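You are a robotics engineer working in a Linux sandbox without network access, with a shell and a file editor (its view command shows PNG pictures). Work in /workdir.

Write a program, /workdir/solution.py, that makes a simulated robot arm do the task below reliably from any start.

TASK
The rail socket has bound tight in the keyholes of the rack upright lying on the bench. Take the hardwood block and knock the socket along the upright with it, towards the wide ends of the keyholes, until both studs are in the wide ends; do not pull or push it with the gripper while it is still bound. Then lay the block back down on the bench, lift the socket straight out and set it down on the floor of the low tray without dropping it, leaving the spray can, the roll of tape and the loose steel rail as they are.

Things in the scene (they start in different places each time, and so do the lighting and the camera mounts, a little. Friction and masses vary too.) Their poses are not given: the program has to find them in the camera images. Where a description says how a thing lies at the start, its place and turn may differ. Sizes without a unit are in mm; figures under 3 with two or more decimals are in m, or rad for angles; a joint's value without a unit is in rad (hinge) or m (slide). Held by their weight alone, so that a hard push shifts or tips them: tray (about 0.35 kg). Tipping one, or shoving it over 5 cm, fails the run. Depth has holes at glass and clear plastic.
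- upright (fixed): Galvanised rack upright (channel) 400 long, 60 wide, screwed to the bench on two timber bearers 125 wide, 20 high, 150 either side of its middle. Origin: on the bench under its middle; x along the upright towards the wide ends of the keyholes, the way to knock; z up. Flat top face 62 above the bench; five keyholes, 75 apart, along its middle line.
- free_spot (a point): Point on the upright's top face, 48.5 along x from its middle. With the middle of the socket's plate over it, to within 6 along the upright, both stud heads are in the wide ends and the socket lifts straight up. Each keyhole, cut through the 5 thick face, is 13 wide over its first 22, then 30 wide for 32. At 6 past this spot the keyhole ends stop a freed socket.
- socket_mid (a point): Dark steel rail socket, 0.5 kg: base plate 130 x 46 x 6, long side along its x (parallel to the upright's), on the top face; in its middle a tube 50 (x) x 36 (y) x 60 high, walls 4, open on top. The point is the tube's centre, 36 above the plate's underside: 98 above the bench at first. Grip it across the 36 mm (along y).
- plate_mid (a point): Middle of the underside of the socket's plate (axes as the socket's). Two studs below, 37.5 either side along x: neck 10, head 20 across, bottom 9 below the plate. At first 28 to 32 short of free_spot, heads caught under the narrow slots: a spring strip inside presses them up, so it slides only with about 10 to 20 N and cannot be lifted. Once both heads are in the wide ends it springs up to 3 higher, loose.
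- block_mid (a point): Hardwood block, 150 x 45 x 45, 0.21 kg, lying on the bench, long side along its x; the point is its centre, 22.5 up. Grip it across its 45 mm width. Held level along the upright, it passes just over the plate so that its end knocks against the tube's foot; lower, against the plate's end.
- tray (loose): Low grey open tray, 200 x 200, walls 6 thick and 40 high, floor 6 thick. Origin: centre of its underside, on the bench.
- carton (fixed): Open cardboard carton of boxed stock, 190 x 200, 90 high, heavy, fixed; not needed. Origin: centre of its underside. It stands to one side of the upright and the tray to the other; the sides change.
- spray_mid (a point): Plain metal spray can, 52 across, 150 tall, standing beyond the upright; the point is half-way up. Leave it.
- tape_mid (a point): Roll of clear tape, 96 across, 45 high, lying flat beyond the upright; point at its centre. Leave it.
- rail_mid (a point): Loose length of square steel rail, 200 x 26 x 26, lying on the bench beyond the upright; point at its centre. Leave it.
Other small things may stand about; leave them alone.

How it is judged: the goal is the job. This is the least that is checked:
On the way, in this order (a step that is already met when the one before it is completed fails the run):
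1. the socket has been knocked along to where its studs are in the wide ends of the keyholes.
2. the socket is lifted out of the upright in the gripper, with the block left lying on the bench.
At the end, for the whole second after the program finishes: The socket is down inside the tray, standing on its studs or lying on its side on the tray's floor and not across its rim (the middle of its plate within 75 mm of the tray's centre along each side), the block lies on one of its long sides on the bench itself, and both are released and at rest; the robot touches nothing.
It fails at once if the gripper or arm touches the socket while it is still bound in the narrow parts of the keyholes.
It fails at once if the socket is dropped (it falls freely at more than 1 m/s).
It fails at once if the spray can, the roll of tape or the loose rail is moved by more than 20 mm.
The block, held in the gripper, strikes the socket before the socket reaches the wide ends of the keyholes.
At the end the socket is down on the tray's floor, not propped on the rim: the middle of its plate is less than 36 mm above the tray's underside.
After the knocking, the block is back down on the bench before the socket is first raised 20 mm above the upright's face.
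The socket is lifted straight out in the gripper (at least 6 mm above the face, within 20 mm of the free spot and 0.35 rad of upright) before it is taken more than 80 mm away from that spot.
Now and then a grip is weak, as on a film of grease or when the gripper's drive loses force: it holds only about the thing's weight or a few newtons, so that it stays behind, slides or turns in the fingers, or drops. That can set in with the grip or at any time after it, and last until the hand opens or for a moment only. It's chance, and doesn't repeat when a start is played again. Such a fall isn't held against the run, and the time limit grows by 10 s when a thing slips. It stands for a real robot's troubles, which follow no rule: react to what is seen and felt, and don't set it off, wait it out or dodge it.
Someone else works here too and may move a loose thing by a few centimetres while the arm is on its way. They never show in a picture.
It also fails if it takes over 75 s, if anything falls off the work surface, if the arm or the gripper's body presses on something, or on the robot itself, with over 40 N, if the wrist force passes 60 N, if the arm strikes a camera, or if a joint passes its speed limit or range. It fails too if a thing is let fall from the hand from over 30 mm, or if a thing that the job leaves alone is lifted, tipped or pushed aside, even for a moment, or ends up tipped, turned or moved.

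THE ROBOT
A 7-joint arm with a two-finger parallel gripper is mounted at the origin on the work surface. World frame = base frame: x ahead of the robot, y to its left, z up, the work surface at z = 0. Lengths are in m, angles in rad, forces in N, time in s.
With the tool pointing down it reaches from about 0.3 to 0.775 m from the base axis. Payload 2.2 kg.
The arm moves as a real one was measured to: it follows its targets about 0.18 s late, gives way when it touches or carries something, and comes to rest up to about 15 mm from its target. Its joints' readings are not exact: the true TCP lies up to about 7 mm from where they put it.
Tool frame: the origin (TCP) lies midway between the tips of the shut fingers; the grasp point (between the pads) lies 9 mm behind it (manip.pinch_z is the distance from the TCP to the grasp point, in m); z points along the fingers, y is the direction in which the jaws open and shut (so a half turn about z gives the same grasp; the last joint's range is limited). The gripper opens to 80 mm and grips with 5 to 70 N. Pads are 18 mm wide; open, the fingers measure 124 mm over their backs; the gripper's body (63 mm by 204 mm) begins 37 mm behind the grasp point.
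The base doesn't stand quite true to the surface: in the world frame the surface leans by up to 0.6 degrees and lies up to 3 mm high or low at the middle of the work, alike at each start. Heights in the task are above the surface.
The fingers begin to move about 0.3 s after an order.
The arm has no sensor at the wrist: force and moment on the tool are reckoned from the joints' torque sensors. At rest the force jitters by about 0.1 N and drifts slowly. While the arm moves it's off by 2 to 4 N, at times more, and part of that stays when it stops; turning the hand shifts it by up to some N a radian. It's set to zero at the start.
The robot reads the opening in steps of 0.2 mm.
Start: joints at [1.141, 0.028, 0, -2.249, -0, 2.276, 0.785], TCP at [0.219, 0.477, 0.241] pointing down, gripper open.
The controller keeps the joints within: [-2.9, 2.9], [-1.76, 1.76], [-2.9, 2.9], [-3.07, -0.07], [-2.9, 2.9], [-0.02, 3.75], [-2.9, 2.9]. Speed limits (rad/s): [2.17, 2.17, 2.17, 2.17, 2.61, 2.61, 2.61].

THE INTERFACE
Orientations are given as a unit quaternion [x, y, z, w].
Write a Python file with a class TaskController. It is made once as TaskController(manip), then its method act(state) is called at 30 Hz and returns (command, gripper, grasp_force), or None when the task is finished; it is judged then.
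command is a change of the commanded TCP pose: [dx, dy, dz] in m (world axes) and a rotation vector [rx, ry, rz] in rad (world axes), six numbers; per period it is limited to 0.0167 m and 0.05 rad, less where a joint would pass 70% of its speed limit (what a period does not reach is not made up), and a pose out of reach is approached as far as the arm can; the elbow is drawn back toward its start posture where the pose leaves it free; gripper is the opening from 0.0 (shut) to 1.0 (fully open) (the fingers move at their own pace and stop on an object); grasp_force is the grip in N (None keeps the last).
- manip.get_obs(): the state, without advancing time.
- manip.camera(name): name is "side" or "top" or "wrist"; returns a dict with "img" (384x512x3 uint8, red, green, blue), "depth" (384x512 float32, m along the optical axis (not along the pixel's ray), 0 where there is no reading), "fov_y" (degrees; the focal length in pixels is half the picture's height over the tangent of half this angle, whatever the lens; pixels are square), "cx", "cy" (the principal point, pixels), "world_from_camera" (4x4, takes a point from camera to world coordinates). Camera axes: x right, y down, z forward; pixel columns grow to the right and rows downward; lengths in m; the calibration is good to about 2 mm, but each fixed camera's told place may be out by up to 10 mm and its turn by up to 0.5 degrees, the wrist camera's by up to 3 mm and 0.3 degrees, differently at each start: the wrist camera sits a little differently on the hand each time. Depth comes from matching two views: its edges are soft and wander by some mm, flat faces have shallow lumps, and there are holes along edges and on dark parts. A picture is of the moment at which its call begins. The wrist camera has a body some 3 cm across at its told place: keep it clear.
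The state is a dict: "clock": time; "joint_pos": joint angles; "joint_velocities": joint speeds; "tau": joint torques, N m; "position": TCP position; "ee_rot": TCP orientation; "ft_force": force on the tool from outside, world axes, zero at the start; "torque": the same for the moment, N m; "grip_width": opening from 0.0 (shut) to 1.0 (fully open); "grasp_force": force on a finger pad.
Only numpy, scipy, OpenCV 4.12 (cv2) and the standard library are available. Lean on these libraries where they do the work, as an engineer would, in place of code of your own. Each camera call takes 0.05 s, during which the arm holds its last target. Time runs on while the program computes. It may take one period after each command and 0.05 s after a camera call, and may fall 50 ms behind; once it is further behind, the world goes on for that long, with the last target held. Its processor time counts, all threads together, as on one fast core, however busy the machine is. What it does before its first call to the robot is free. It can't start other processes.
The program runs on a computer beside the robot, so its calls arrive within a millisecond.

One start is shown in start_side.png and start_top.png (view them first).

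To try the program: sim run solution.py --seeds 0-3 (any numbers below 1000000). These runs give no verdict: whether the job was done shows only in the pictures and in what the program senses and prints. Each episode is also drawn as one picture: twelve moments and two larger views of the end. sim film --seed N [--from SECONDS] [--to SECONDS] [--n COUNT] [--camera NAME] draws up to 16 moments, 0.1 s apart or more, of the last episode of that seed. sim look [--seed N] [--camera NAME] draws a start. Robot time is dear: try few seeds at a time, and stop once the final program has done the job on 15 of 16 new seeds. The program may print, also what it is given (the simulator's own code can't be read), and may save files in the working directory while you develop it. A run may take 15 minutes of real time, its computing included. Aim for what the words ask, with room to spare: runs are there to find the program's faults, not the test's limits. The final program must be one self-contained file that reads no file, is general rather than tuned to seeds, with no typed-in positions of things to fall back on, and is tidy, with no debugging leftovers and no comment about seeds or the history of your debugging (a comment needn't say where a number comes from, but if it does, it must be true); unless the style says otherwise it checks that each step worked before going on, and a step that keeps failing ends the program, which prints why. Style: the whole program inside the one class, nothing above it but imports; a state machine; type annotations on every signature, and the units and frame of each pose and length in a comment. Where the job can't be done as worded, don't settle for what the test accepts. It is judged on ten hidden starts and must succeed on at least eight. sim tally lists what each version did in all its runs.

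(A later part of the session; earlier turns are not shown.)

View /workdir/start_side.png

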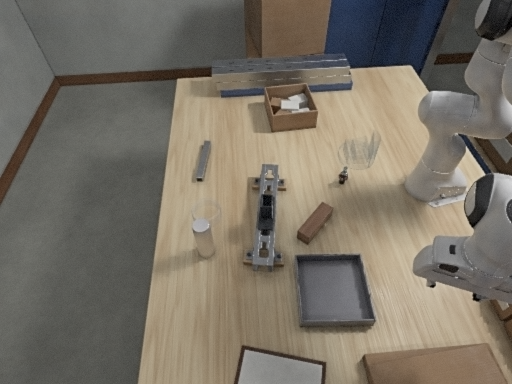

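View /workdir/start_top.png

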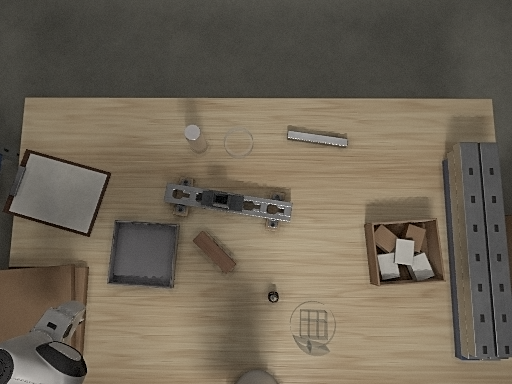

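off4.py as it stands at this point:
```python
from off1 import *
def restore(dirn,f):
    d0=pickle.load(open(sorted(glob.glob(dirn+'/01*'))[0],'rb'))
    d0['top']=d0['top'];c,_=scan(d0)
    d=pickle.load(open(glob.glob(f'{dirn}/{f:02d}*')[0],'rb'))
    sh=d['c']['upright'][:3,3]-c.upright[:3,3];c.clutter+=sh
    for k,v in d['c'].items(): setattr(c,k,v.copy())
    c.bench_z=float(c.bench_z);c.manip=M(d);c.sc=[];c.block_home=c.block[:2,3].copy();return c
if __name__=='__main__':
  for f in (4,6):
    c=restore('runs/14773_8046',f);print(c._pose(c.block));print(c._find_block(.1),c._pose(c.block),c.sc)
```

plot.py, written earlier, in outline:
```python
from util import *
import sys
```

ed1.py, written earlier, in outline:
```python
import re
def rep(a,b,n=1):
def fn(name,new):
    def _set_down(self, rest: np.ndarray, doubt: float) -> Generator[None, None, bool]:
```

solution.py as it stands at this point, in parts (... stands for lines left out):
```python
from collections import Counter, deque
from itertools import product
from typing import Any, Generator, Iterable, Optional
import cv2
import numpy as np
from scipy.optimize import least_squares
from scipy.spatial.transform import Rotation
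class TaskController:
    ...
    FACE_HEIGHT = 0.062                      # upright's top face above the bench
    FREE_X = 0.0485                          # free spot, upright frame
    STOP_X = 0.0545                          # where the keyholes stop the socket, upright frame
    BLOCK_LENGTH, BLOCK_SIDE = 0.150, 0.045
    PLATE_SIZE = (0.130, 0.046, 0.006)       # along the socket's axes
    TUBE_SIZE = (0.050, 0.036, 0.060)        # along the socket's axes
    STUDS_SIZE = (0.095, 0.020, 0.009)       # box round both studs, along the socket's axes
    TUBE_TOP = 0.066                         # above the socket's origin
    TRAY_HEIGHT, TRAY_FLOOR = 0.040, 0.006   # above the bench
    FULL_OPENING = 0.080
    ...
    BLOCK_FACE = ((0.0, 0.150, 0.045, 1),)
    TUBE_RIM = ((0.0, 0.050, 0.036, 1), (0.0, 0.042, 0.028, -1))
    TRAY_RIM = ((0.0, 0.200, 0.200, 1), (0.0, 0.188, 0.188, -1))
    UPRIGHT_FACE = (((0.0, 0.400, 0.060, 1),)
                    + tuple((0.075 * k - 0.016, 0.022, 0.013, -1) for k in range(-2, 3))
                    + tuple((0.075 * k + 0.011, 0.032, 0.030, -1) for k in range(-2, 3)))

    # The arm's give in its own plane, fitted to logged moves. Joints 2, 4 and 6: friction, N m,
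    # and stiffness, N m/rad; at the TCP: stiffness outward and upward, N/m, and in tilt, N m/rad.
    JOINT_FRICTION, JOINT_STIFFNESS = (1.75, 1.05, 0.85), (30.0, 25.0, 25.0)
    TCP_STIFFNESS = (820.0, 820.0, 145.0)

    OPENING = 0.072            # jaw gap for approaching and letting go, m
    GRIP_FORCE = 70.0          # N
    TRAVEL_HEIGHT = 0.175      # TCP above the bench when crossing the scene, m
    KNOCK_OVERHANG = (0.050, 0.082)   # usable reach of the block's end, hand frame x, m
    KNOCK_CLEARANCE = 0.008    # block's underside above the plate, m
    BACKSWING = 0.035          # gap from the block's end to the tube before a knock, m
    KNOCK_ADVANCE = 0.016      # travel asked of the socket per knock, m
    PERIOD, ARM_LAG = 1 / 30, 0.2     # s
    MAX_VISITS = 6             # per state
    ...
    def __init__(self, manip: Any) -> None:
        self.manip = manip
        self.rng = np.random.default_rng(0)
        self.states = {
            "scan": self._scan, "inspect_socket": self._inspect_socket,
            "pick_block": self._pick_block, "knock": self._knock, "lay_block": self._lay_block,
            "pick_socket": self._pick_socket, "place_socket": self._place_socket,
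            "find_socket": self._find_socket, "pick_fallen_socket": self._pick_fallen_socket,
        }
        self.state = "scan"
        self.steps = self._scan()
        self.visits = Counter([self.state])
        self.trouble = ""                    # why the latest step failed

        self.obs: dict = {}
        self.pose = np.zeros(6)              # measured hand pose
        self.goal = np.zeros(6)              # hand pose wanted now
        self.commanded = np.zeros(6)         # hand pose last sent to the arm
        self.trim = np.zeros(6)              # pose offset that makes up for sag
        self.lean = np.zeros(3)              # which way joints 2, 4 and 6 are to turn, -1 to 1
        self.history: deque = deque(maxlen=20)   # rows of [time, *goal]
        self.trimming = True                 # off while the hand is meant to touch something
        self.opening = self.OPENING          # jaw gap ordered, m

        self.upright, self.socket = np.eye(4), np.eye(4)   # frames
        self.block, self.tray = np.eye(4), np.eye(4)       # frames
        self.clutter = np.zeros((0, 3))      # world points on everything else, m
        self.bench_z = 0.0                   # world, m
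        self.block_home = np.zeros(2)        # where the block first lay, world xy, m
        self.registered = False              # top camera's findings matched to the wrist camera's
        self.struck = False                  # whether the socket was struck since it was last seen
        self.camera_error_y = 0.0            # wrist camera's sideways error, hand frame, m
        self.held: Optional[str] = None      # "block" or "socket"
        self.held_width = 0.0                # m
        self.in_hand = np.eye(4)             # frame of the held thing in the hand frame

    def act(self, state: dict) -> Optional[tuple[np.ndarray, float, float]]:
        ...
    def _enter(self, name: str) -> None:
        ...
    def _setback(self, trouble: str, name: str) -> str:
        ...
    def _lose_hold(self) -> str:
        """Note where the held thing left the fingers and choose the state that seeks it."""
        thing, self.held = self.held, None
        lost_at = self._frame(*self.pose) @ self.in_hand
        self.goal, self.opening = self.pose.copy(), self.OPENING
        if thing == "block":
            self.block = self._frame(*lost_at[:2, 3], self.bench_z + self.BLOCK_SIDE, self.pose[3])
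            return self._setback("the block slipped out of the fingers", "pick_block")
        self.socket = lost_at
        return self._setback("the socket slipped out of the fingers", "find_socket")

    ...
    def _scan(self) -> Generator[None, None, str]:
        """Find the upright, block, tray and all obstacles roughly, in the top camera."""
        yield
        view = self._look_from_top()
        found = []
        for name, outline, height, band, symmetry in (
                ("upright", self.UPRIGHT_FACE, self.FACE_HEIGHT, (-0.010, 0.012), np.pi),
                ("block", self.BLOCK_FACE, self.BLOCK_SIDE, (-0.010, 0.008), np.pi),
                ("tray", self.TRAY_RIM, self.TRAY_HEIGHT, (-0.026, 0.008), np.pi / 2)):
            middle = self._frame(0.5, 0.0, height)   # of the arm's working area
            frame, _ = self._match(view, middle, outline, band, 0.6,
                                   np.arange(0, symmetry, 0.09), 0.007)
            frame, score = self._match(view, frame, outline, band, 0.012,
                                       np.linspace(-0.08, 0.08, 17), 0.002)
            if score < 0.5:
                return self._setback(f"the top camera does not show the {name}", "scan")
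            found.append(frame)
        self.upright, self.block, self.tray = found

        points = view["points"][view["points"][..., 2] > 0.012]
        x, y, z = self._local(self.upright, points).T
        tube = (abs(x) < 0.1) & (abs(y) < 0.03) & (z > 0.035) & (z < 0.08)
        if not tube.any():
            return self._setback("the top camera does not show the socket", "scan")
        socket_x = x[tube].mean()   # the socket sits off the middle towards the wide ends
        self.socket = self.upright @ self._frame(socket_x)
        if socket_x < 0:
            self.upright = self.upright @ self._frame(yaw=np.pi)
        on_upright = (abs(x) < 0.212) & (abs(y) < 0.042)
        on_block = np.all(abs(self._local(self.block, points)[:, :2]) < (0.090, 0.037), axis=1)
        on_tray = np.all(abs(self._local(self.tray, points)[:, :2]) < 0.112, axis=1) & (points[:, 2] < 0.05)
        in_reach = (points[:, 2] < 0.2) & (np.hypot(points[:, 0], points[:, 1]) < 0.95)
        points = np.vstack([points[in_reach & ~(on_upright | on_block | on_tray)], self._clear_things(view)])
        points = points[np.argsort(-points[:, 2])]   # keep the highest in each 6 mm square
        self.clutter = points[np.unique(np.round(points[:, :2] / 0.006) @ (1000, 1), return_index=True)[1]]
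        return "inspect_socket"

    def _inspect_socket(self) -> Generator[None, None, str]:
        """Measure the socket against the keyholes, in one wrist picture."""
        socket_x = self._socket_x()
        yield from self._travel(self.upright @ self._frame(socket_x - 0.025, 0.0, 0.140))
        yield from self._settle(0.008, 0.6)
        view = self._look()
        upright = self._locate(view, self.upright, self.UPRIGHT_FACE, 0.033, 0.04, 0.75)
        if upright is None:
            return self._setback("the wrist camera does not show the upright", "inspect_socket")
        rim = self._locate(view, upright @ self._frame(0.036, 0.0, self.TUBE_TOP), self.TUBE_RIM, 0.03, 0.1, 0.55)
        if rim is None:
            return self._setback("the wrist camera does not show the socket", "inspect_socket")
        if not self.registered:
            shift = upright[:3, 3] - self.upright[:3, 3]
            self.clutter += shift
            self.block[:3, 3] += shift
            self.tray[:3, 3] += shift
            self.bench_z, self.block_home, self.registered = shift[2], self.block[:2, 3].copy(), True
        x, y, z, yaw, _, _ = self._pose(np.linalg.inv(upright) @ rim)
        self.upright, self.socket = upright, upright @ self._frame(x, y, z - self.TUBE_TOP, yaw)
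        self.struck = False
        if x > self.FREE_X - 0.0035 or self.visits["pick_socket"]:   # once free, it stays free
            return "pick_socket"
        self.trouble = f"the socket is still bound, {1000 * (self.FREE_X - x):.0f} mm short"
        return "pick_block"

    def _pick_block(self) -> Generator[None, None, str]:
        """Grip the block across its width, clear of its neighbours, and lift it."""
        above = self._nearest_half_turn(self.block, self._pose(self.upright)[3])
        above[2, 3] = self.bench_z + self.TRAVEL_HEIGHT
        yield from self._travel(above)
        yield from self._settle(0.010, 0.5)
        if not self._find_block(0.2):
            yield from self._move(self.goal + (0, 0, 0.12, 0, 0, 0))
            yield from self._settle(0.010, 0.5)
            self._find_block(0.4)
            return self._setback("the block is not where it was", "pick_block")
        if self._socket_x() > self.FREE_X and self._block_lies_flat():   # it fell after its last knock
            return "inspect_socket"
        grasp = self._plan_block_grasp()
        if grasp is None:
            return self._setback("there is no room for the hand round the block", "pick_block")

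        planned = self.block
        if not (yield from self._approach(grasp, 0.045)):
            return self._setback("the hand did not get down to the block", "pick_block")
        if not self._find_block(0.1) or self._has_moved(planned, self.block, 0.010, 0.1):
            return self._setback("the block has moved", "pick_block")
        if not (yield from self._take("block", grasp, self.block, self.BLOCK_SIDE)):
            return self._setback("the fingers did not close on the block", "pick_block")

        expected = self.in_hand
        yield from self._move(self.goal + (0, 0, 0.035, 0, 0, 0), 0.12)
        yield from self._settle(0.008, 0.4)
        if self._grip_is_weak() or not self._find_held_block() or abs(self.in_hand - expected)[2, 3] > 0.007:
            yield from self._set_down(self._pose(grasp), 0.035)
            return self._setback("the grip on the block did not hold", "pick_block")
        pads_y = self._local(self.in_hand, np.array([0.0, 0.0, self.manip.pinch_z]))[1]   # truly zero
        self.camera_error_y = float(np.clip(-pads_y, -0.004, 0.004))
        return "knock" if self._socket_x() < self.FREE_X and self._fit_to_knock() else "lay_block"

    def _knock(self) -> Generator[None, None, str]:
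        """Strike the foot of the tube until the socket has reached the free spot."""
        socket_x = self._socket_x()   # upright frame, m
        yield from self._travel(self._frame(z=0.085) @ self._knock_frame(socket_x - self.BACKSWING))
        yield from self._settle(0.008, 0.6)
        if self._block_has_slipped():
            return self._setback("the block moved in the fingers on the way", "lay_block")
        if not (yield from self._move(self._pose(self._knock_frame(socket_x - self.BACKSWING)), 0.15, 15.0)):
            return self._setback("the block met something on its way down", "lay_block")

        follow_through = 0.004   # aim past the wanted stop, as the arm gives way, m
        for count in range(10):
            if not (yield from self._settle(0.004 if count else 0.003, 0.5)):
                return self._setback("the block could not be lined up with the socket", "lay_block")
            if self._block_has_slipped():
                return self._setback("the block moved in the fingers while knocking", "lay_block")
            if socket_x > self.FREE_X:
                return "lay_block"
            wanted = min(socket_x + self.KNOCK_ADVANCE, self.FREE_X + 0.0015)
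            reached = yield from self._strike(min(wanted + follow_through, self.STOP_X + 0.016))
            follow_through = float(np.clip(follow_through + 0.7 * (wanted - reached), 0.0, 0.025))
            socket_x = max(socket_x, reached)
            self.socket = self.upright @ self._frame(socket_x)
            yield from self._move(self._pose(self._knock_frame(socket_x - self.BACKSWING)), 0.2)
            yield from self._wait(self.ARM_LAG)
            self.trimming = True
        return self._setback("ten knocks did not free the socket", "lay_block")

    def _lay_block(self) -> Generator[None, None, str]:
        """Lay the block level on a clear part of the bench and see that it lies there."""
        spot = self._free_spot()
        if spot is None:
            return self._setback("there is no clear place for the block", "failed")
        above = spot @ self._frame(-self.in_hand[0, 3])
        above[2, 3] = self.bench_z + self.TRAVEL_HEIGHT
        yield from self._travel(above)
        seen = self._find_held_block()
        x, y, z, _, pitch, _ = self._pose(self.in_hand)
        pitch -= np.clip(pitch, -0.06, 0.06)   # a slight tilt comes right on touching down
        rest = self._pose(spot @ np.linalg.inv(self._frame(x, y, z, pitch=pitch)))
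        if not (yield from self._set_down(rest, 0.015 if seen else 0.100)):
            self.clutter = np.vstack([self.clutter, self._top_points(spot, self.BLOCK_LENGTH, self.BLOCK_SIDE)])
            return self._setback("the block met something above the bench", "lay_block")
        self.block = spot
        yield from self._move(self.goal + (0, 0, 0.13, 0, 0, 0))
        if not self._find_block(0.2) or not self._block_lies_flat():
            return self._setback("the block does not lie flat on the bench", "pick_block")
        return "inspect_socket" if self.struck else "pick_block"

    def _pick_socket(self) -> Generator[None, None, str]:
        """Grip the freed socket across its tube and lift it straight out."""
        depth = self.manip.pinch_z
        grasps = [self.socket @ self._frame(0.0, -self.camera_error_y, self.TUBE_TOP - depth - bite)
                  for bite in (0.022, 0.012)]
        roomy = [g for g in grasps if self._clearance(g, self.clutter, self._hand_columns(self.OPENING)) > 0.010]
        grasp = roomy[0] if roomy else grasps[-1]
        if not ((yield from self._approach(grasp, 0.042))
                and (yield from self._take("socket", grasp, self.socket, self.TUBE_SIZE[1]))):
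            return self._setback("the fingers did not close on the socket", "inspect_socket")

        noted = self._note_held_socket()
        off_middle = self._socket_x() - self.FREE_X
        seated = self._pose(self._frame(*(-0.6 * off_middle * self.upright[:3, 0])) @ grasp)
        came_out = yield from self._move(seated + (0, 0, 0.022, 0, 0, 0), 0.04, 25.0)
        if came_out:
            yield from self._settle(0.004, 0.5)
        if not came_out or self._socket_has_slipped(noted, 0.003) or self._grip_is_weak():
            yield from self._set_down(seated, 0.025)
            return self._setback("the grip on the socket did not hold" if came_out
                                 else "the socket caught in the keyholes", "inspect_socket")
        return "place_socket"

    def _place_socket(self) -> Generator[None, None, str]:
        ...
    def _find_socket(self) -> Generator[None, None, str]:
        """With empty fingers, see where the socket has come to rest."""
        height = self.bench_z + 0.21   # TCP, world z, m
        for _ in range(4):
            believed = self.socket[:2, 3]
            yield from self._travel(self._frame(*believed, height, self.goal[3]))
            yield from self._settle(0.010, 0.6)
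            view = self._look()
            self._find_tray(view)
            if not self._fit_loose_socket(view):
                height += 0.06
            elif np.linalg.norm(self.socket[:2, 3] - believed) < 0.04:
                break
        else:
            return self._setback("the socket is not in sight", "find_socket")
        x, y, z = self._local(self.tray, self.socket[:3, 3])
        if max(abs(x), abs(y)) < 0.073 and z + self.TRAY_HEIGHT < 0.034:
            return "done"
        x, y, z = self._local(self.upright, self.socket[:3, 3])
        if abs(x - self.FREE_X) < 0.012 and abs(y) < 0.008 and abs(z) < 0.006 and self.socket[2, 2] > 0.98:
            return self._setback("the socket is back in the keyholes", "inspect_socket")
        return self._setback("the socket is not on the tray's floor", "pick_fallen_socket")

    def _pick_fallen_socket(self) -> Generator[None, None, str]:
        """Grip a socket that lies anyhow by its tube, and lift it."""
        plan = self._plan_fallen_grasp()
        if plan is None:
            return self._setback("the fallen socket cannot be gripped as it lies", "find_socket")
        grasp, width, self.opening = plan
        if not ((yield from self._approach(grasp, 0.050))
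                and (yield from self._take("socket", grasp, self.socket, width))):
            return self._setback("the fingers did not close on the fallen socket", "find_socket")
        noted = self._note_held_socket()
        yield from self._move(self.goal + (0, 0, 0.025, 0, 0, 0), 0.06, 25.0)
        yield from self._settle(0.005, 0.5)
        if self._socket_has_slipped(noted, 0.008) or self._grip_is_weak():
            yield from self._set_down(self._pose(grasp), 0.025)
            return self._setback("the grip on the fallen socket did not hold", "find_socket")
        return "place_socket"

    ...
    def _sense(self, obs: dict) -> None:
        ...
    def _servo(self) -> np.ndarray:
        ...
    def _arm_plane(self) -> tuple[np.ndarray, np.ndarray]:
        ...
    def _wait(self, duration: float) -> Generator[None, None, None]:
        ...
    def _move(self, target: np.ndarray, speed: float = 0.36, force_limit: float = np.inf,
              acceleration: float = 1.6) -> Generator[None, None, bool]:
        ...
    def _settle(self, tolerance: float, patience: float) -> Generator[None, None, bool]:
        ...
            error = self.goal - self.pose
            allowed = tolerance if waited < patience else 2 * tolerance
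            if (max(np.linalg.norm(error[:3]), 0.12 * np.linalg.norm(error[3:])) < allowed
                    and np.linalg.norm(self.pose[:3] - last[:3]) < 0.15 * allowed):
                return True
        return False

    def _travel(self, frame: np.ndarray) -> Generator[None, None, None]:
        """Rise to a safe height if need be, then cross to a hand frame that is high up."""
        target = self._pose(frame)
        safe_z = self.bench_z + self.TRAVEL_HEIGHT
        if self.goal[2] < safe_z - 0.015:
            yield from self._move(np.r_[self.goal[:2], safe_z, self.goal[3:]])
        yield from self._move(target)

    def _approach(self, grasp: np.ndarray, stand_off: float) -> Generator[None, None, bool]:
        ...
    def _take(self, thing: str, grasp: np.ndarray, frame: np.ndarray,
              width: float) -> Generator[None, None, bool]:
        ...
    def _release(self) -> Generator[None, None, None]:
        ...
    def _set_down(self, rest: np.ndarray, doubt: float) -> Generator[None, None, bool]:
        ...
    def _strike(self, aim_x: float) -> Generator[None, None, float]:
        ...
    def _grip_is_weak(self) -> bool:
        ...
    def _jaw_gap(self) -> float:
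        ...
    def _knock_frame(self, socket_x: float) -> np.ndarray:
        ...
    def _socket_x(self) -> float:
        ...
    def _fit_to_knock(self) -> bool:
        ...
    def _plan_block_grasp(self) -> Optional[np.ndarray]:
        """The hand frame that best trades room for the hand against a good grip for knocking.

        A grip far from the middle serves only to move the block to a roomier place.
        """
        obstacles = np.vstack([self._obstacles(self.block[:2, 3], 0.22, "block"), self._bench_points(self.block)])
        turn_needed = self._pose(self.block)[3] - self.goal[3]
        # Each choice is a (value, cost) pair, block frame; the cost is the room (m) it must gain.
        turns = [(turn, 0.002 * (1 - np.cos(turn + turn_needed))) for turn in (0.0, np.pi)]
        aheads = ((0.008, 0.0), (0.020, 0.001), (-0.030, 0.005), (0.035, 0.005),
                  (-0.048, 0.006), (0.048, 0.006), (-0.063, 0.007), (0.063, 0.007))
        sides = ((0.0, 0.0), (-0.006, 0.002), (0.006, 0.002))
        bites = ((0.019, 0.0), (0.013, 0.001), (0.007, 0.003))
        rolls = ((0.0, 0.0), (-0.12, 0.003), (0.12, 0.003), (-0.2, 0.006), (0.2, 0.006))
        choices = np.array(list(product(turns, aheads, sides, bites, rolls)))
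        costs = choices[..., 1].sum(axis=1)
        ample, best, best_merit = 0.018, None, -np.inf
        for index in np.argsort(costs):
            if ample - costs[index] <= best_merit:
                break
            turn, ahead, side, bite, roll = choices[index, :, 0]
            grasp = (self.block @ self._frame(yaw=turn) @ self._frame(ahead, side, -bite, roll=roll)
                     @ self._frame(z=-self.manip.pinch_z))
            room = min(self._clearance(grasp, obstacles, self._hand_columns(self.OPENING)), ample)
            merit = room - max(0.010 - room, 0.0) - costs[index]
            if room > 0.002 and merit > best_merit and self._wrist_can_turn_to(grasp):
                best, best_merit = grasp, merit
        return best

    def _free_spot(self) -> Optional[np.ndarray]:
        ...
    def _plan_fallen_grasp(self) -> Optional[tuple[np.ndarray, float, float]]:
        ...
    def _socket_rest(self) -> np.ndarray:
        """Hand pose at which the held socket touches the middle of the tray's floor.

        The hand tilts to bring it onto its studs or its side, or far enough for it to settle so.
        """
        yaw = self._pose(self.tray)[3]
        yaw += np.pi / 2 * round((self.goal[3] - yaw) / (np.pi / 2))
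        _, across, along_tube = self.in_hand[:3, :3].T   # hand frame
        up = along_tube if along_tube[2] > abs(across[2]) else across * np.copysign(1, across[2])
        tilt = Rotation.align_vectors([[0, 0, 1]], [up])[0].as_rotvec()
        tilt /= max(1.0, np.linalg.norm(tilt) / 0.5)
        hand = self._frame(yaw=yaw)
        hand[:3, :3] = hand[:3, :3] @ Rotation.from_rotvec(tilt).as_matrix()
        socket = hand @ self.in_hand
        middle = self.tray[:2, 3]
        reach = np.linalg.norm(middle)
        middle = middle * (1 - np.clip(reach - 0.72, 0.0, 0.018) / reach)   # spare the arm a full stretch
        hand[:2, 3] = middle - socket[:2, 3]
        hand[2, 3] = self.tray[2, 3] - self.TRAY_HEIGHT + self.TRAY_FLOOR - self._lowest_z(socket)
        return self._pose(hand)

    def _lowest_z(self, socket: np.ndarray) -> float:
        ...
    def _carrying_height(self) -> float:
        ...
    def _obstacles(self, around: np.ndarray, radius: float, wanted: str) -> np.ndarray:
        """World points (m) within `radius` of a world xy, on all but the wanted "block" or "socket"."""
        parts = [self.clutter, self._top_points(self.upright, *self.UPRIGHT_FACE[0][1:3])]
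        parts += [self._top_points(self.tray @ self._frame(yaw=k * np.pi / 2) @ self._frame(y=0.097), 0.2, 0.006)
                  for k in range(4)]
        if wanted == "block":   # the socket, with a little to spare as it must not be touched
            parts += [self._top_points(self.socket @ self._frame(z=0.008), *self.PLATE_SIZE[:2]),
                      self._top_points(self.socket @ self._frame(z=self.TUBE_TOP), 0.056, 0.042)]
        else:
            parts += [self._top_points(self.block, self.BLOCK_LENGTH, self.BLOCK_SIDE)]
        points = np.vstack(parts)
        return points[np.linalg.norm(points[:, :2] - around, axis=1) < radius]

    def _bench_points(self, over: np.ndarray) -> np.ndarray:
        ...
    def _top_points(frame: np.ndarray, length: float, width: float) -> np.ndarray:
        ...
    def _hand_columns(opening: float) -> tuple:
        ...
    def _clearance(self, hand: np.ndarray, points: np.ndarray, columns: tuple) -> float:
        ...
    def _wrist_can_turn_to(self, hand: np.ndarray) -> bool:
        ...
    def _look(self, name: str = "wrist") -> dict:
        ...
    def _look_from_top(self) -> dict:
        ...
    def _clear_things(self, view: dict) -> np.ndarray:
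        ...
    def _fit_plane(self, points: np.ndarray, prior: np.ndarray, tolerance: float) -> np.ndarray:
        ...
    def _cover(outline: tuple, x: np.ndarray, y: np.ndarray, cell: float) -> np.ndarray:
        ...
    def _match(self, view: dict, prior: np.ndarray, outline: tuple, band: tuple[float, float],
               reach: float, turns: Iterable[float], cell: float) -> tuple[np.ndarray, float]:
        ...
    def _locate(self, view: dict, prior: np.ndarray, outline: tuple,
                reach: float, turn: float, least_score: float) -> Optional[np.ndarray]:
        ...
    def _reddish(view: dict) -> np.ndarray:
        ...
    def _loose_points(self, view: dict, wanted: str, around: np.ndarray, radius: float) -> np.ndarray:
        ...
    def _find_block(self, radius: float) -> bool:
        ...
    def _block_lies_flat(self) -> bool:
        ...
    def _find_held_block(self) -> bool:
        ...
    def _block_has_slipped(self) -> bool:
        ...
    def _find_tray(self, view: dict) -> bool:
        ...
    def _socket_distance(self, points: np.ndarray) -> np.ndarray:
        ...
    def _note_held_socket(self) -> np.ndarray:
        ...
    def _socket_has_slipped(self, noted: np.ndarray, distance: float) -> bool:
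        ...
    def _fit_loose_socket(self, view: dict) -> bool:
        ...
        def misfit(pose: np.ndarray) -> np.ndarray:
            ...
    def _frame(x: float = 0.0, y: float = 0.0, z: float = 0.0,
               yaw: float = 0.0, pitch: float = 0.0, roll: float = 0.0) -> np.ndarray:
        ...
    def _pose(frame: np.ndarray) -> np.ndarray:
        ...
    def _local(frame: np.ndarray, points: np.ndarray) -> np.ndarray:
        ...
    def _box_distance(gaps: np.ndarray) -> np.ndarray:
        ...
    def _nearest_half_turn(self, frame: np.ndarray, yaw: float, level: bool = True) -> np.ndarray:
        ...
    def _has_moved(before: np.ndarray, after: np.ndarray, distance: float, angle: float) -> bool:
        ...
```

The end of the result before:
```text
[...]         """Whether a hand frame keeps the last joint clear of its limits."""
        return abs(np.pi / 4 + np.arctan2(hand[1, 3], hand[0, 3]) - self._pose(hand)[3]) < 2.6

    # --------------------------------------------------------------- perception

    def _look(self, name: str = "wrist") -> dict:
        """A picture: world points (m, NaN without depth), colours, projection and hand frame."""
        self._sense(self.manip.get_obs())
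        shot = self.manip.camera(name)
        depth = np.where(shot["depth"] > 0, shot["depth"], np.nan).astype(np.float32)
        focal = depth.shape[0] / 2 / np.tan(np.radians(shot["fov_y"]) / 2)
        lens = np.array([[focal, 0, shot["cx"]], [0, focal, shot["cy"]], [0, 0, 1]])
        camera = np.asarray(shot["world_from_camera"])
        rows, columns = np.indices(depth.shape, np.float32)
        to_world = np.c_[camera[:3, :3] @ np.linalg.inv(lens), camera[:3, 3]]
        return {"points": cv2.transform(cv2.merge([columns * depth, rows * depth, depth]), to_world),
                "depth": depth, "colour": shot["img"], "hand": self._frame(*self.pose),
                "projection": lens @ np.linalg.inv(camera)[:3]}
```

```bash
cd /workdir; export OMP_NUM_THREADS=1 OPENBLAS_NUM_THREADS=1; cat > off8.py <<'E'
from off4 import *
from plot import load
def report(D):
    fs=sorted(glob.glob(D+'/[0-9]*'));f=int([x for x in fs if 'pick_block' in x][0].split('/')[-1][:2]);c=restore(D,f)
    S=c.socket
    tube=np.vstack([c._top_points(S@c._frame(z=z),.05,.036) for z in(.066,.05,.035,.02)]+[c._top_points(S@c._frame(z=.007),.13,.046)])
    up=c._top_points(c.upright,.4,.06);cl=c.clutter
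    best={}
    for l in load(D):
        if l['state'] in('pick_socket',): break
        if l['pose'][2]>.17 or l['state']=='knock' and l['clock']>0 and abs(c._local(c.upright,l['pose'][:3])[1])<.02: continue
        H=c._frame(*l['pose']);cols=c._hand_columns(l['grip_width']*.08)
        for n,p in(('socket',tube),('upright',up),('clutter',cl[np.linalg.norm(cl[:,:2]-l['pose'][:2],axis=1)<.2])):
            if n=='socket' and l['state']=='lay_block' and abs(c._local(c.upright,l['pose'][:3])[1])<.03: continue
            d=c._clearance(H,p,cols)
            if d<best.get(n,(9,))[0]: best[n]=(d,l['clock'],l['state'])
    print(D[5:],{k:(round(v[0]*1000),round(v[1],1),v[2]) for k,v in best.items()})
for D in (sys.argv[1:] or sorted(glob.glob('runs/*'))): report(D)
E
python3 off8.py
```

```text
14746_6570 {'socket': (88, 21.3, 'inspect_socket'), 'upright': (29, 16.6, 'lay_block'), 'clutter': (65, 16.6, 'lay_block')}
14773_8046 {'socket': (8, 51.5, 'pick_block'), 'upright': (10, 58.5, 'failed'), 'clutter': (19, 57.3, 'pick_block')}
15001_10084 {'socket': (0, 8.7, 'pick_block'), 'upright': (14, 6.7, 'pick_block'), 'clutter': (51, 13.4, 'lay_block')}
15143_12871 {'socket': (16, 6.8, 'pick_block'), 'upright': (21, 6.9, 'pick_block'), 'clutter': (38, 7.0, 'pick_block')}
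15219_15166 {'socket': (79, 8.7, 'pick_block'), 'upright': (22, 8.4, 'pick_block'), 'clutter': (33, 7.1, 'pick_block')}
15219_15168 {'socket': (32, 7.4, 'pick_block'), 'upright': (24, 7.3, 'pick_block'), 'clutter': (43, 6.7, 'pick_block')}
15219_15170 {'socket': (14, 9.2, 'pick_block'), 'upright': (18, 7.2, 'pick_block'), 'clutter': (44, 19.7, 'lay_block')}
15219_15171 {'socket': (123, 22.9, 'lay_block'), 'upright': (33, 17.7, 'lay_block'), 'clutter': (49, 7.8, 'pick_block')}
15250_20877 {'socket': (7, 8.9, 'pick_block'), 'upright': (22, 6.9, 'pick_block'), 'clutter': (41, 8.5, 'pick_block')}
15250_20878 {'socket': (43, 8.5, 'pick_block'), 'upright': (12, 8.0, 'pick_block'), 'clutter': (9, 8.8, 'pick_block')}
15387_23972 {'socket': (36, 20.0, 'pick_block'), 'upright': (17, 7.0, 'pick_block'), 'clutter': (31, 12.9, 'pick_block')}
15427_25667 {'socket': (80, 8.3, 'pick_block'), 'upright': (14, 7.2, 'pick_block'), 'clutter': (22, 7.2, 'pick_block')}
15591_28660 {'socket': (45, 20.7, 'lay_block'), 'upright': (34, 16.1, 'lay_block'), 'clutter': (42, 20.5, 'lay_block')}
15591_28661 {'socket': (81, 8.4, 'pick_block'), 'upright': (13, 7.2, 'pick_block'), 'clutter': (22, 7.2, 'pick_block')}
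15591_28662 {'socket': (17, 7.0, 'pick_block'), 'upright': (22, 7.0, 'pick_block'), 'clutter': (31, 7.1, 'pick_block')}
15703_2290 {'socket': (17, 7.0, 'pick_block'), 'upright': (23, 7.0, 'pick_block'), 'clutter': (31, 7.1, 'pick_block')}
15703_2291 {'socket': (28, 6.7, 'pick_block'), 'upright': (12, 6.8, 'pick_block'), 'clutter': (10, 7.0, 'pick_block')}
15703_2292 {'socket': (32, 7.5, 'pick_block'), 'upright': (25, 7.5, 'pick_block'), 'clutter': (79, 7.1, 'pick_block')}
15752_8008 {'socket': (116, 22.1, 'lay_block'), 'upright': (34, 17.0, 'lay_block'), 'clutter': (20, 7.5, 'pick_block')}
15780_9399 {'socket': (30, 7.5, 'pick_block'), 'upright': (22, 7.5, 'pick_block'), 'clutter': (79, 7.0, 'pick_block')}
15780_9400 {'socket': (79, 9.6, 'pick_block'), 'upright': (33, 17.3, 'lay_block'), 'clutter': (74, 17.3, 'lay_block')}
15780_9402 {'socket': (112, 9.8, 'pick_block'), 'upright': (34, 17.7, 'lay_block'), 'clutter': (62, 8.2, 'pick_block')}
```

```bash
cd /workdir; cat > ed9.py <<'E'
import ed1,re
from ed1 import rep,fn
rep('''        if self.goal[2] < safe_z - 0.015:
            yield from self._move(np.r_[self.goal[:2], safe_z, self.goal[3:]])
        yield from self._move(target)
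''','''        if self.goal[2] < safe_z - 0.015:
            yield from self._rise(safe_z - self.goal[2])
        yield from self._move(target)
''')
rep('''    def _travel(self''','''    def _rise(self, height: float, speed: float = 0.3) -> Generator[None, None, None]:
        """Gain `height` (m) along the hand's own z, the way whose clearance is known."""
        axis = self._frame(*self.goal)[:3, 2]
        yield from self._move(self.goal + np.r_[axis * height / axis[2], 0, 0, 0], speed)

    def _travel(self''')
rep("yield from self._move(self.goal + (0, 0, 0.035, 0, 0, 0), 0.12)","yield from self._rise(0.035, 0.08)")
rep("yield from self._move(self.goal + (0, 0, 0.12, 0, 0, 0))","yield from self._rise(0.12)")
rep("yield from self._move(self.goal + (0, 0, 0.13, 0, 0, 0))","yield from self._rise(0.13)")
rep('''            yield from self._set_down(self._pose(grasp), 0.035)
''','''            yield from self._set_down(self.goal - (0, 0, 0.035, 0, 0, 0), 0.035)
''')
rep("0.056, 0.042)]","0.060, 0.046)]")
rep("the socket, with a little to spare as it must not be touched","the tube gets 5 mm to spare, as it must not be touched")
rep('''    # The arm's give in its own plane, fitted to logged moves. Joints 2, 4 and 6: friction, N m,
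    # and stiffness, N m/rad; at the TCP: stiffness outward and upward, N/m, and in tilt, N m/rad.
''','''    # A rough model of the arm's give in its own plane. Joints 2, 4 and 6: friction, N m, and
    # stiffness, N m/rad; at the TCP: stiffness outward and upward, N/m, and in tilt, N m/rad.
''')
rep('''        rim = self._locate(view, upright @ self._frame(0.036, 0.0, self.TUBE_TOP), self.TUBE_RIM, 0.03, 0.1, 0.55)
''','''        mid_travel = upright @ self._frame(self.STOP_X - 0.018, 0.0, self.TUBE_TOP)   # frame of the tube's rim
        rim = self._locate(view, mid_travel, self.TUBE_RIM, 0.03, 0.1, 0.55)
''')
rep('''        socket_x = self._socket_x()
        yield from self._travel(self.upright @ self._frame(socket_x - 0.025, 0.0, 0.140))
''','''        viewpoint = self.upright @ self._frame(self._socket_x() - 0.025, 0.0, 0.140)   # hand frame
        yield from self._travel(viewpoint)
''')
rep('''        depth = self.manip.pinch_z
        grasps = [self.socket @ self._frame(0.0, -self.camera_error_y, self.TUBE_TOP - depth - bite)
                  for bite in (0.022, 0.012)]
''','''        # Hand frames with the grasp point well below the tube's top or, if neighbours are tall, less so.
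        grasps = [self.socket @ self._frame(0.0, -self.camera_error_y, self.TUBE_TOP - bite - self.manip.pinch_z)
                  for bite in (0.022, 0.012)]
''')
rep('''        off_middle = self._socket_x() - self.FREE_X
''','''        # Hand pose with the studs eased away from the keyholes' ends.
        off_middle = self._socket_x() - self.FREE_X   # upright frame, m
''')
rep('''[1]   # truly zero
''','''[1]   # block frame, m
''')
rep('''        pads_y = self''','''        # The pads centre the block, so any offset seen across it is the camera's error.
        pads_y = self''')
rep('"""Grip a socket that lies anyhow by its tube, and lift it."""','"""Grip a fallen socket however it lies, and lift it."""')
rep('''        # Each choice is a (value, cost) pair, block frame; the cost is the room (m) it must gain.
''','''        # Each choice is a (value, cost) pair; the cost is the room (m) it must gain. Values place the
        # grasp point, block frame: turn about z, ahead and side in x and y, bite below the top, roll.
''')
rep('''        for name, outline, height, band, symmetry in (
''','''        # Each face's height above the bench and the band about it in which it shows, m.
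        for name, outline, height, band, symmetry in (
''')
rep('''        x, y, z = self._local(self.upright, points).T
        tube''','''        x, y, z = self._local(self.upright, points).T   # upright frame, m
        tube''')
rep('''        x, y, z, yaw, _, _ = self._pose(np.linalg.inv(upright) @ rim)
''','''        x, y, z, yaw, _, _ = self._pose(np.linalg.inv(upright) @ rim)   # upright frame
''')
rep('''        x, y, z, _, pitch, _ = self._pose(self.in_hand)
''','''        x, y, z, _, pitch, _ = self._pose(self.in_hand)   # hand frame
''')
rep('''self._frame(x, y, z, pitch=pitch)))
''','''self._frame(x, y, z, pitch=pitch)))   # hand pose
''')
rep('''        x, y, z = self._local(self.tray, self.socket[:3, 3])
''','''        x, y, z = self._local(self.tray, self.socket[:3, 3])   # tray frame, m
''')
rep('''        x, y, z = self._local(self.upright, self.socket[:3, 3])
''','''        x, y, z = self._local(self.upright, self.socket[:3, 3])   # upright frame, m
''')
rep('''            shift = upright[:3, 3] - self.upright[:3, 3]
''','''            shift = upright[:3, 3] - self.upright[:3, 3]   # world, m
''')
rep('''        safe_z = self.bench_z + self.TRAVEL_HEIGHT
''','''        safe_z = self.bench_z + self.TRAVEL_HEIGHT   # TCP, world z, m
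''')
rep('''        above = self._nearest_half_turn(self.block, self._pose(self.upright)[3])
''','''        above = self._nearest_half_turn(self.block, self._pose(self.upright)[3])   # hand frame
''')
rep('''        above = spot @ self._frame(-self.in_hand[0, 3])
''','''        above = spot @ self._frame(-self.in_hand[0, 3])   # hand frame
''')
ed1.s=ed1.s.replace("   # hand frame\n        yield from self._travel(viewpoint)","   # for the hand\n        yield from self._travel(viewpoint)").replace("[3])   # hand frame\n","[3])   # frame for the hand\n").replace("self.in_hand[0, 3])   # hand frame\n","self.in_hand[0, 3])   # frame for the hand\n").replace("# for the hand\n","# frame for the hand\n")
open('solution.py','w').write(ed1.s)
E
python3 ed9.py; tail -n +760 solution.py; sim run dev.py --seeds 30 ; sim run dev.py --seeds 20;  sim run dev.py --seeds 23; OMP_NUM_THREADS=1 python3 off8.py $(ls -td runs/* | head -3)
```

```text

    def _look_from_top(self) -> dict:
        """The top camera's picture, tilted and shifted so that the bench is at z = 0."""
        view = self._look("top")
        points = view["points"][::4, ::4].reshape(-1, 3)
        middle = self._frame(0.5)
        near = np.all(abs(self._local(middle, points)) < (0.35, 0.55, 0.03), axis=1)
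        level = middle @ np.linalg.inv(self._fit_plane(points[near], middle, 0.004))
        view["points"] = cv2.transform(view["points"], level[:3])
        view["projection"] = view["projection"] @ np.linalg.inv(level)
        return view

    def _clear_things(self, view: dict) -> np.ndarray:
        """World points (m) standing in for glass and clear plastic, which leave holes in the depth."""
        holes = cv2.morphologyEx(np.isnan(view["depth"]).astype(np.uint8), cv2.MORPH_OPEN, np.ones((3, 3)))
        pixels = np.argwhere(holes)[:, ::-1]
        height = 0.05   # taken for them, above the bench, m
        plane = (view["projection"] @ self._frame(z=height))[:, [0, 1, 3]]
        x, y, w = np.linalg.solve(plane, np.c_[pixels, np.ones(len(pixels))].T)
        points = np.c_[x / w, y / w, np.full(len(w), height)]
        return points[abs(self._local(self.upright, points)[:, 1]) > 0.05]

    def _fit_plane(self, points: np.ndarray, prior: np.ndarray, tolerance: float) -> np.ndarray:
        """`prior`, moved along its z and tilted onto the upward plane that holds most points."""
        local = self._local(prior, points[::len(points) // 1500 + 1])
        if len(local) < 20:
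            return prior
        rows = np.c_[local[:, :2], np.ones(len(local))]
        triples = self.rng.integers(len(local), size=(100, 3))
        trials = (np.linalg.pinv(rows[triples]) @ local[triples, 2:])[..., 0]
        votes = (abs(trials @ rows.T - local[:, 2]) < tolerance).sum(axis=1)
        plane = trials[np.argmax(votes * (np.hypot(*trials.T[:2]) < 1.0))]
        for _ in range(3):
            close = abs(rows @ plane - local[:, 2]) < tolerance
            plane = np.linalg.lstsq(rows[close], local[close, 2], rcond=None)[0]
        pitch = -np.arctan(plane[0])
        return prior @ self._frame(z=plane[2], pitch=pitch, roll=np.arctan(plane[1] * np.cos(pitch)))

    @staticmethod
    def _cover(outline: tuple, x: np.ndarray, y: np.ndarray, cell: float) -> np.ndarray:
        """The share of square cells at (x, y) that an outline covers; m, in the outline's frame."""
        return sum(sign * np.clip((length / 2 - abs(x - middle)) / cell + 0.5, 0, 1)
                   * np.clip((width / 2 - abs(y)) / cell + 0.5, 0, 1)
                   for middle, length, width, sign in outline)

    def _match(self, view: dict, prior: np.ndarray, outline: tuple, band: tuple[float, float],
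               reach: float, turns: Iterable[float], cell: float) -> tuple[np.ndarray, float]:
        """Slide and turn an outline in the plane of `prior` until it best fits the picture.

        Pixels within `band` (m) of the plane count as the face, those behind as its
        surroundings, those in front as hidden. Returns the frame and a score, 1 at best.
        """
        height = cv2.transform(view["points"], np.linalg.inv(prior)[2:3])
        evidence = (height <= band[1]).astype(np.float32) - 2 * (height < band[0]).astype(np.float32)
        border, slack = max(round(0.008 / cell), 2), round(reach / cell)
        half_x, half_y = (round(size / 2 / cell) + border + 1 for size in outline[0][1:3])
        y, x = cell * np.mgrid[-half_y:half_y + 1, -half_x:half_x + 1]
        solid = self._cover(outline, x, y, cell).astype(np.float32)
        filled = self._cover(outline[:1], x, y, cell).astype(np.float32)
        fringe = cv2.dilate(filled, np.ones((2 * border + 1,) * 2)) - solid
        template = solid - fringe * (solid.sum() / fringe.sum() if cell > 0.0015 else 1)
        corner_x, corner_y = half_x + slack, half_y + slack
        grid = np.array([[cell, 0, -corner_x * cell], [0, cell, -corner_y * cell], [0, 0, 0], [0, 0, 1]])
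        best = -np.inf
        for turn in turns:
            turned = prior @ self._frame(yaw=turn)
            flat = cv2.warpPerspective(evidence, view["projection"] @ turned @ grid,
                                       (2 * corner_x + 1, 2 * corner_y + 1),
                                       flags=cv2.INTER_LINEAR | cv2.WARP_INVERSE_MAP)
            _, peak, _, (u, v) = cv2.minMaxLoc(cv2.matchTemplate(flat, template, cv2.TM_CCORR))
            if peak > best:
                best, frame = peak, turned @ self._frame((u - slack) * cell, (v - slack) * cell)
                patch = flat[v:v + len(solid), u:u + solid.shape[1]]
        least_seen = min(0.2 * solid.sum(), 0.0005 / cell ** 2)   # cells
        inside, outside = ((patch * mask).sum() / max((abs(patch) * mask).sum(), least_seen)
                           for mask in (solid, fringe))
        return frame, (inside - outside) / 2

    def _locate(self, view: dict, prior: np.ndarray, outline: tuple,
                reach: float, turn: float, least_score: float) -> Optional[np.ndarray]:
        """Frame of a face within `reach` (m) and `turn` of `prior`, or None if it fits too badly."""
        step = min(0.012 / outline[0][1], 0.07)   # of turn
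        count = int(np.ceil(turn / step))
        frame, _ = self._match(view, prior, outline, (-0.012, 0.012), reach,
                               step * np.arange(-count, count + 1), 0.003)
        points = view["points"][::2, ::2].reshape(-1, 3)
        points = points[abs(self._local(frame, points)[:, 2]) < 0.012]
        x, y, _ = self._local(frame, points).T
        frame = self._fit_plane(points[self._cover(outline, x, y, 0.002) > 0.3], frame, 0.0012)
        frame, score = self._match(view, frame, outline, (-0.003, 0.003), 0.006,
                                   np.linspace(-step, step, 13), 0.001)
        return frame if score > least_score else None

    @staticmethod
    def _reddish(view: dict) -> np.ndarray:
        """Mask of pixels that have the hardwood's colour rather than steel's."""
        return view["colour"][..., 0] > 1.17 * view["colour"][..., 1]

    def _loose_points(self, view: dict, wanted: str, around: np.ndarray, radius: float) -> np.ndarray:
        """World points (m) of the largest patch in the wanted thing's colour above all known obstacles."""
        cell, size = 0.004, round(2 * radius / 0.004) + 1
        known = self._obstacles(around, radius, wanted)
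        ceiling = np.full((size, size), self.bench_z + 0.012, np.float32)   # above flat things
        np.maximum.at(ceiling, tuple(((known[:, :2] - around + radius) / cell).astype(int).T), known[:, 2])
        ceiling = cv2.dilate(ceiling, np.ones((5, 5)))
        points = view["points"][::2, ::2]
        mask = ((self._reddish(view)[::2, ::2] == (wanted == "block"))
                & (np.linalg.norm(points[..., :2] - around, axis=2) < radius)
                & (self._local(view["hand"], points)[..., 2] < -0.006))
        cells = ((points[mask, :2] - around + radius) / cell).astype(int)
        mask[mask] = points[mask, 2] > ceiling[tuple(cells.T)] + 0.010
        solid = cv2.morphologyEx(mask.astype(np.uint8), cv2.MORPH_CLOSE, np.ones((3, 3)))
        _, labels = cv2.connectedComponents(cv2.morphologyEx(solid, cv2.MORPH_OPEN, np.ones((2, 2))))
        sizes = np.bincount(labels[mask], minlength=2)[1:]
        return points[mask & (labels == 1 + sizes.argmax())]

    def _find_block(self, radius: float) -> bool:
        """Seek the unheld block within `radius` (m) of where it was; update its frame."""
        view = self._look()
        points = self._loose_points(view, "block", self.block[:2, 3], radius)
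        if len(points) < 60:
            return False
        (x, y), (length, width), angle = cv2.minAreaRect(points[:, :2] * 1000)
        yaw = np.radians(angle) + (np.pi / 2 if width > length else 0.0)
        prior = self._fit_plane(points, self._frame(x / 1000, y / 1000, points[:, 2].mean(), yaw), 0.0015)
        block = self._locate(view, prior, self.BLOCK_FACE, 0.05, 0.2, 0.7)
        if block is not None:
            self.block = self._nearest_half_turn(block, self._pose(self.block)[3], level=False)
        return block is not None

    def _block_lies_flat(self) -> bool:
        """Whether the block, as last seen, lies on a long side on the bench itself."""
        return self.block[2, 2] > 0.997 and abs(self.block[2, 3] - self.bench_z - self.BLOCK_SIDE) < 0.009

    def _find_held_block(self) -> bool:
        """Measure the block between the fingers; update its frame in the hand."""
        view = self._look()
        points = view["points"][::2, ::2][self._reddish(view)[::2, ::2]]
        x, y, z = self._local(view["hand"], points).T
        points = points[(abs(x) < 0.09) & (abs(y) < 0.017) & (z > -0.012) & (z < 0.07)]
        if len(points) < 300:
            return False
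        prior = view["hand"] @ self._frame(self.in_hand[0, 3], 0.0, self.in_hand[2, 3])
        block = self._locate(view, self._fit_plane(points, prior, 0.001), self.BLOCK_FACE, 0.03, 0.0, 0.6)
        if block is None:
            return False
        along = self.in_hand[0, 3]
        self.in_hand = np.linalg.inv(view["hand"]) @ block
        if along + self.BLOCK_LENGTH / 2 > self.KNOCK_OVERHANG[1]:   # its end is out of the picture
            self.in_hand = self.in_hand @ self._frame(along - self.in_hand[0, 3])
        return True

    def _block_has_slipped(self) -> bool:
        """Whether the held block has shifted or turned since it was last measured."""
        before = self.in_hand
        return not self._find_held_block() or self._has_moved(before, self.in_hand, 0.003, 0.05)

    def _find_tray(self, view: dict) -> bool:
        """Seek the tray's rim near where it was; update its frame."""
        tray = self._locate(view, self.tray, self.TRAY_RIM, 0.08, 0.3, 0.45)
        if tray is not None:
            self.tray = self._frame(*self._pose(tray)[:4])
        return tray is not None

    def _socket_distance(self, points: np.ndarray) -> np.ndarray:
        """Signed distance (m) to the plate and solid tube, for points in the socket frame."""
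        plate, tube = (self._box_distance(abs(points - (0, 0, middle)) - np.array(size) / 2)
                       for size, middle in ((self.PLATE_SIZE, 0.003), (self.TUBE_SIZE, 0.036)))
        return np.minimum(plate, tube)

    def _note_held_socket(self) -> np.ndarray:
        """The wrist camera's depths (m) on the held socket, NaN elsewhere."""
        view = self._look()
        points = self._local(view["hand"] @ self.in_hand, view["points"][::3, ::3])
        return np.where(abs(self._socket_distance(points)) < 0.003, view["depth"][::3, ::3], np.nan)

    def _socket_has_slipped(self, noted: np.ndarray, distance: float) -> bool:
        """Whether most of the held socket has shifted by `distance` (m) from its noted depths."""
        change = abs(self._look()["depth"][::3, ::3] - noted)
        return (change > distance).sum() > (change <= distance).sum()

    def _fit_loose_socket(self, view: dict) -> bool:
        """Seek the socket, lying anyhow, near where it was; update its frame."""
        points = self._loose_points(view, "socket", self.socket[:2, 3], 0.25)
        if len(points) < 100:
            return False
        points = points[::len(points) // 300 + 1].astype(float)

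        def misfit(pose: np.ndarray) -> np.ndarray:
            return self._socket_distance(self._local(self._frame(*pose), points))

        (x, y), (length, width), angle = cv2.minAreaRect(points[:, :2].astype(np.float32) * 1000)
        yaw = np.radians(angle) + (np.pi / 2 if width > length else 0.0)
        top = np.percentile(points[:, 2], 97)
        fits = []
        for roll, drop in ((0.0, 0.030), (0.6, 0.035), (-0.6, 0.035), (1.65, 0.022), (-1.65, 0.022), (np.pi, 0.040)):
            start = self._frame(x / 1000, y / 1000, top - drop, yaw, 0.0, roll) @ self._frame(z=-0.034)
            fits.append(least_squares(misfit, np.r_[start[:3, 3], yaw, 0.0, roll], loss="cauchy",
                                      f_scale=0.003, x_scale=np.repeat((0.01, 0.2), 3), max_nfev=25))
        best = fits[np.argmin([fit.cost for fit in fits])]
        if np.mean(abs(best.fun) < 0.004) < 0.6:
            return False
        self.socket = self._frame(*best.x)
        return True

    # ----------------------------------------------------------------- geometry

    @staticmethod
    def _frame(x: float = 0.0, y: float = 0.0, z: float = 0.0,
               yaw: float = 0.0, pitch: float = 0.0, roll: float = 0.0) -> np.ndarray:
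        """The frame of a pose."""
        frame = np.eye(4)
        frame[:3, :3] = Rotation.from_euler("ZYX", (yaw, pitch, roll)).as_matrix()
        frame[:3, 3] = x, y, z
        return frame

    @staticmethod
    def _pose(frame: np.ndarray) -> np.ndarray:
        """The pose of a frame, its yaw within a half turn of the middle of the last joint's range."""
        yaw, pitch, roll = Rotation.from_matrix(frame[:3, :3]).as_euler("ZYX")
        middle = np.pi / 4 + np.clip(np.arctan2(frame[1, 3], frame[0, 3]), -1.2, 1.2)
        return np.r_[frame[:3, 3], (yaw - middle + np.pi) % (2 * np.pi) + middle - np.pi, pitch, roll]

    @staticmethod
    def _local(frame: np.ndarray, points: np.ndarray) -> np.ndarray:
        """Points expressed in a frame."""
        return (points - frame[:3, 3]) @ frame[:3, :3]

    @staticmethod
    def _box_distance(gaps: np.ndarray) -> np.ndarray:
        """Signed distances to a box, from how far points lie outside it along each axis."""
        return np.linalg.norm(np.maximum(gaps, 0), axis=-1) + np.minimum(gaps.max(axis=-1), 0)

    def _nearest_half_turn(self, frame: np.ndarray, yaw: float, level: bool = True) -> np.ndarray:
        """A frame or its half turn about z, whichever is nearer to `yaw`; levelled if asked."""
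        if np.cos(self._pose(frame)[3] - yaw) < 0:
            frame = frame @ self._frame(yaw=np.pi)
        return self._frame(*self._pose(frame)[:4]) if level else frame

    @staticmethod
    def _has_moved(before: np.ndarray, after: np.ndarray, distance: float, angle: float) -> bool:
        """Whether two frames differ by more than a distance (m) or an angle."""
        turn = Rotation.from_matrix(before[:3, :3].T @ after[:3, :3]).magnitude()
        return np.linalg.norm(after[:3, 3] - before[:3, 3]) > distance or turn > angle
seed 30: ran (47.11 s, 0.21 s of it while the program computed)
  peaks (forces smoothed over 0.04 s; joint_speed as a share of its limit): {'wrist_N': 9.87, 'joint_speed': 0.52}
  printed:
    /workdir/runs/16002_14844
    0.0 scan -> inspect_socket 
    2.4 inspect_socket -> pick_block socket [19, 0, 0, -12, 0, 0]
       grasp [63, 4, -28, 0, 0, -200] room 7
    9.6 pick_block -> lay_block in_hand [-55, -4, 27, 13, 3, 199] camy 0.2
       set down True [-1.5 -0.6 -3.7  1.7  0.7 -3.7]
    14.5 lay_block -> pick_block block [343, 103, 50, 1671, -7, -6]
       grasp [8, 0, -28, 0, 0, 0] room 55
    20.8 pick_block -> knock in_hand [-8, -2, 25, 12, -4, 8] camy -1.8
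       strike aim 38.5 reached 35.3
       strike aim 53.5 reached 52.8
    26.7 knock -> lay_block in_hand [-10, -2, 25, 12, 17, 4] camy -1.8
       set down True [-1.8 -0.9 -1.9  1.7  1.6 -4.1]
    31.9 lay_block -> inspect_socket block [345, 166, 50, 1623, -7, -2]
    33.5 inspect_socket -> pick_socket socket [53, 1, 2, 23, 0, 0]
    38.6 pick_socket -> place_socket 
       set down True [ 1.2 -1.2 -0.3  9.9  3.7 -7.4]
    44.4 place_socket -> find_socket 
    45.7 find_socket -> done in tray [2, -1, -24, 1570, 40, 23]
    Done: the socket is in the tray.
seed 30 drawn, picture: /workdir/pics/film_39_30.png
1 run
seed 20: ran (46.68 s, 0.17 s of it while the program computed)
  peaks (forces smoothed over 0.04 s; joint_speed as a share of its limit): {'wrist_N': 14.07, 'joint_speed': 0.46}; upsets: ['block was moved 26 mm at 1.7 s']
  printed:
    /workdir/runs/16055_17583
    0.0 scan -> inspect_socket 
    2.7 inspect_socket -> pick_block socket [18, 0, 0, 0, 0, 0]
       grasp [-30, -1, -16, 0, 0, -120] room 15
    9.2 pick_block -> lay_block in_hand [36, -2, 14, 23, -1, 123] camy -1.7
       set down True [-1.5  0.3 -2.5 -1.1 -2.8 -3.5]
    14.0 lay_block -> pick_block block [360, 131, 52, 1620, 3, 1]
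       grasp [8, 0, -28, 0, 0, 0] room 47
    20.0 pick_block -> knock in_hand [-7, -1, 25, -12, -7, 8] camy -0.9
       strike aim 37.5 reached 33.9
       strike aim 53.7 reached 54.7
    26.2 knock -> lay_block in_hand [-7, -1, 25, -12, -9, 7] camy -0.9
       set down True [-1.6 -0.5 -6.8  1.3  0.9 -4. ]
    31.7 lay_block -> inspect_socket block [361, 131, 52, 1581, 0, -5]
    33.3 inspect_socket -> pick_socket socket [54, 0, 3, 12, 0, 0]
    38.3 pick_socket -> place_socket 
       set down True [ 0.6 -0.7 -0.4 12.5  2.7 -8.1]
    44.0 place_socket -> find_socket 
    45.3 find_socket -> done in tray [1, -1, -24, 1652, 35, 24]
    Done: the socket is in the tray.
seed 20 drawn, picture: /workdir/pics/film_40_20.png
1 run
seed 23: ran (47.14 s, 0.11 s of it while the program computed)
  peaks (forces smoothed over 0.04 s; joint_speed as a share of its limit): {'wrist_N': 10.77, 'joint_speed': 0.61}; upsets: ['block was moved 27 mm at 1.4 s']
  printed:
    /workdir/runs/16098_19056
    0.0 scan -> inspect_socket 
    2.8 inspect_socket -> pick_block socket [21, 0, 0, 0, 0, 0]
       grasp [-63, 0, -28, 0, 0, 0] room 21
    9.2 pick_block -> lay_block in_hand [61, 1, 26, 35, 9, 6] camy -1.0
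       set down True [-1.5 -0.1 -5.9  1.4 -4.7 -2.2]
    14.7 lay_block -> pick_block block [442, 72, 51, 1382, 7, -6]
       grasp [8, 0, -28, 0, 0, 0] room 50
    20.8 pick_block -> knock in_hand [-6, -1, 26, 0, -6, 9] camy -0.8
       strike aim 41.5 reached 38.4
       strike aim 53.4 reached 54.8
    26.6 knock -> lay_block in_hand [-6, -2, 26, 23, -7, 10] camy -0.8
       set down True [-1.8 -0.4 -5.9  0.1  0.6 -3.5]
    31.7 lay_block -> inspect_socket block [444, 72, 52, 1338, 3, -7]
    33.2 inspect_socket -> pick_socket socket [52, 1, 3, 35, 0, 0]
    38.2 pick_socket -> place_socket 
       set down True [ 1.4 -0.5  0.5  5.5 -1.6 -8.9]
    44.5 place_socket -> find_socket 
    45.7 find_socket -> done in tray [0, -1, -24, -10, 63, 21]
    Done: the socket is in the tray.
seed 23 drawn, picture: /workdir/pics/film_41_23.png
1 run
16098_19056 {'socket': (54, 19.2, 'pick_block'), 'upright': (33, 26.6, 'lay_block'), 'clutter': (20, 8.9, 'pick_block')}
16055_17583 {'socket': (15, 6.8, 'pick_block'), 'upright': (21, 6.8, 'pick_block'), 'clutter': (15, 6.6, 'pick_block')}
16002_14844 {'socket': (1, 7.5, 'pick_block'), 'upright': (14, 7.3, 'pick_block'), 'clutter': (44, 31.4, 'lay_block')}
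```

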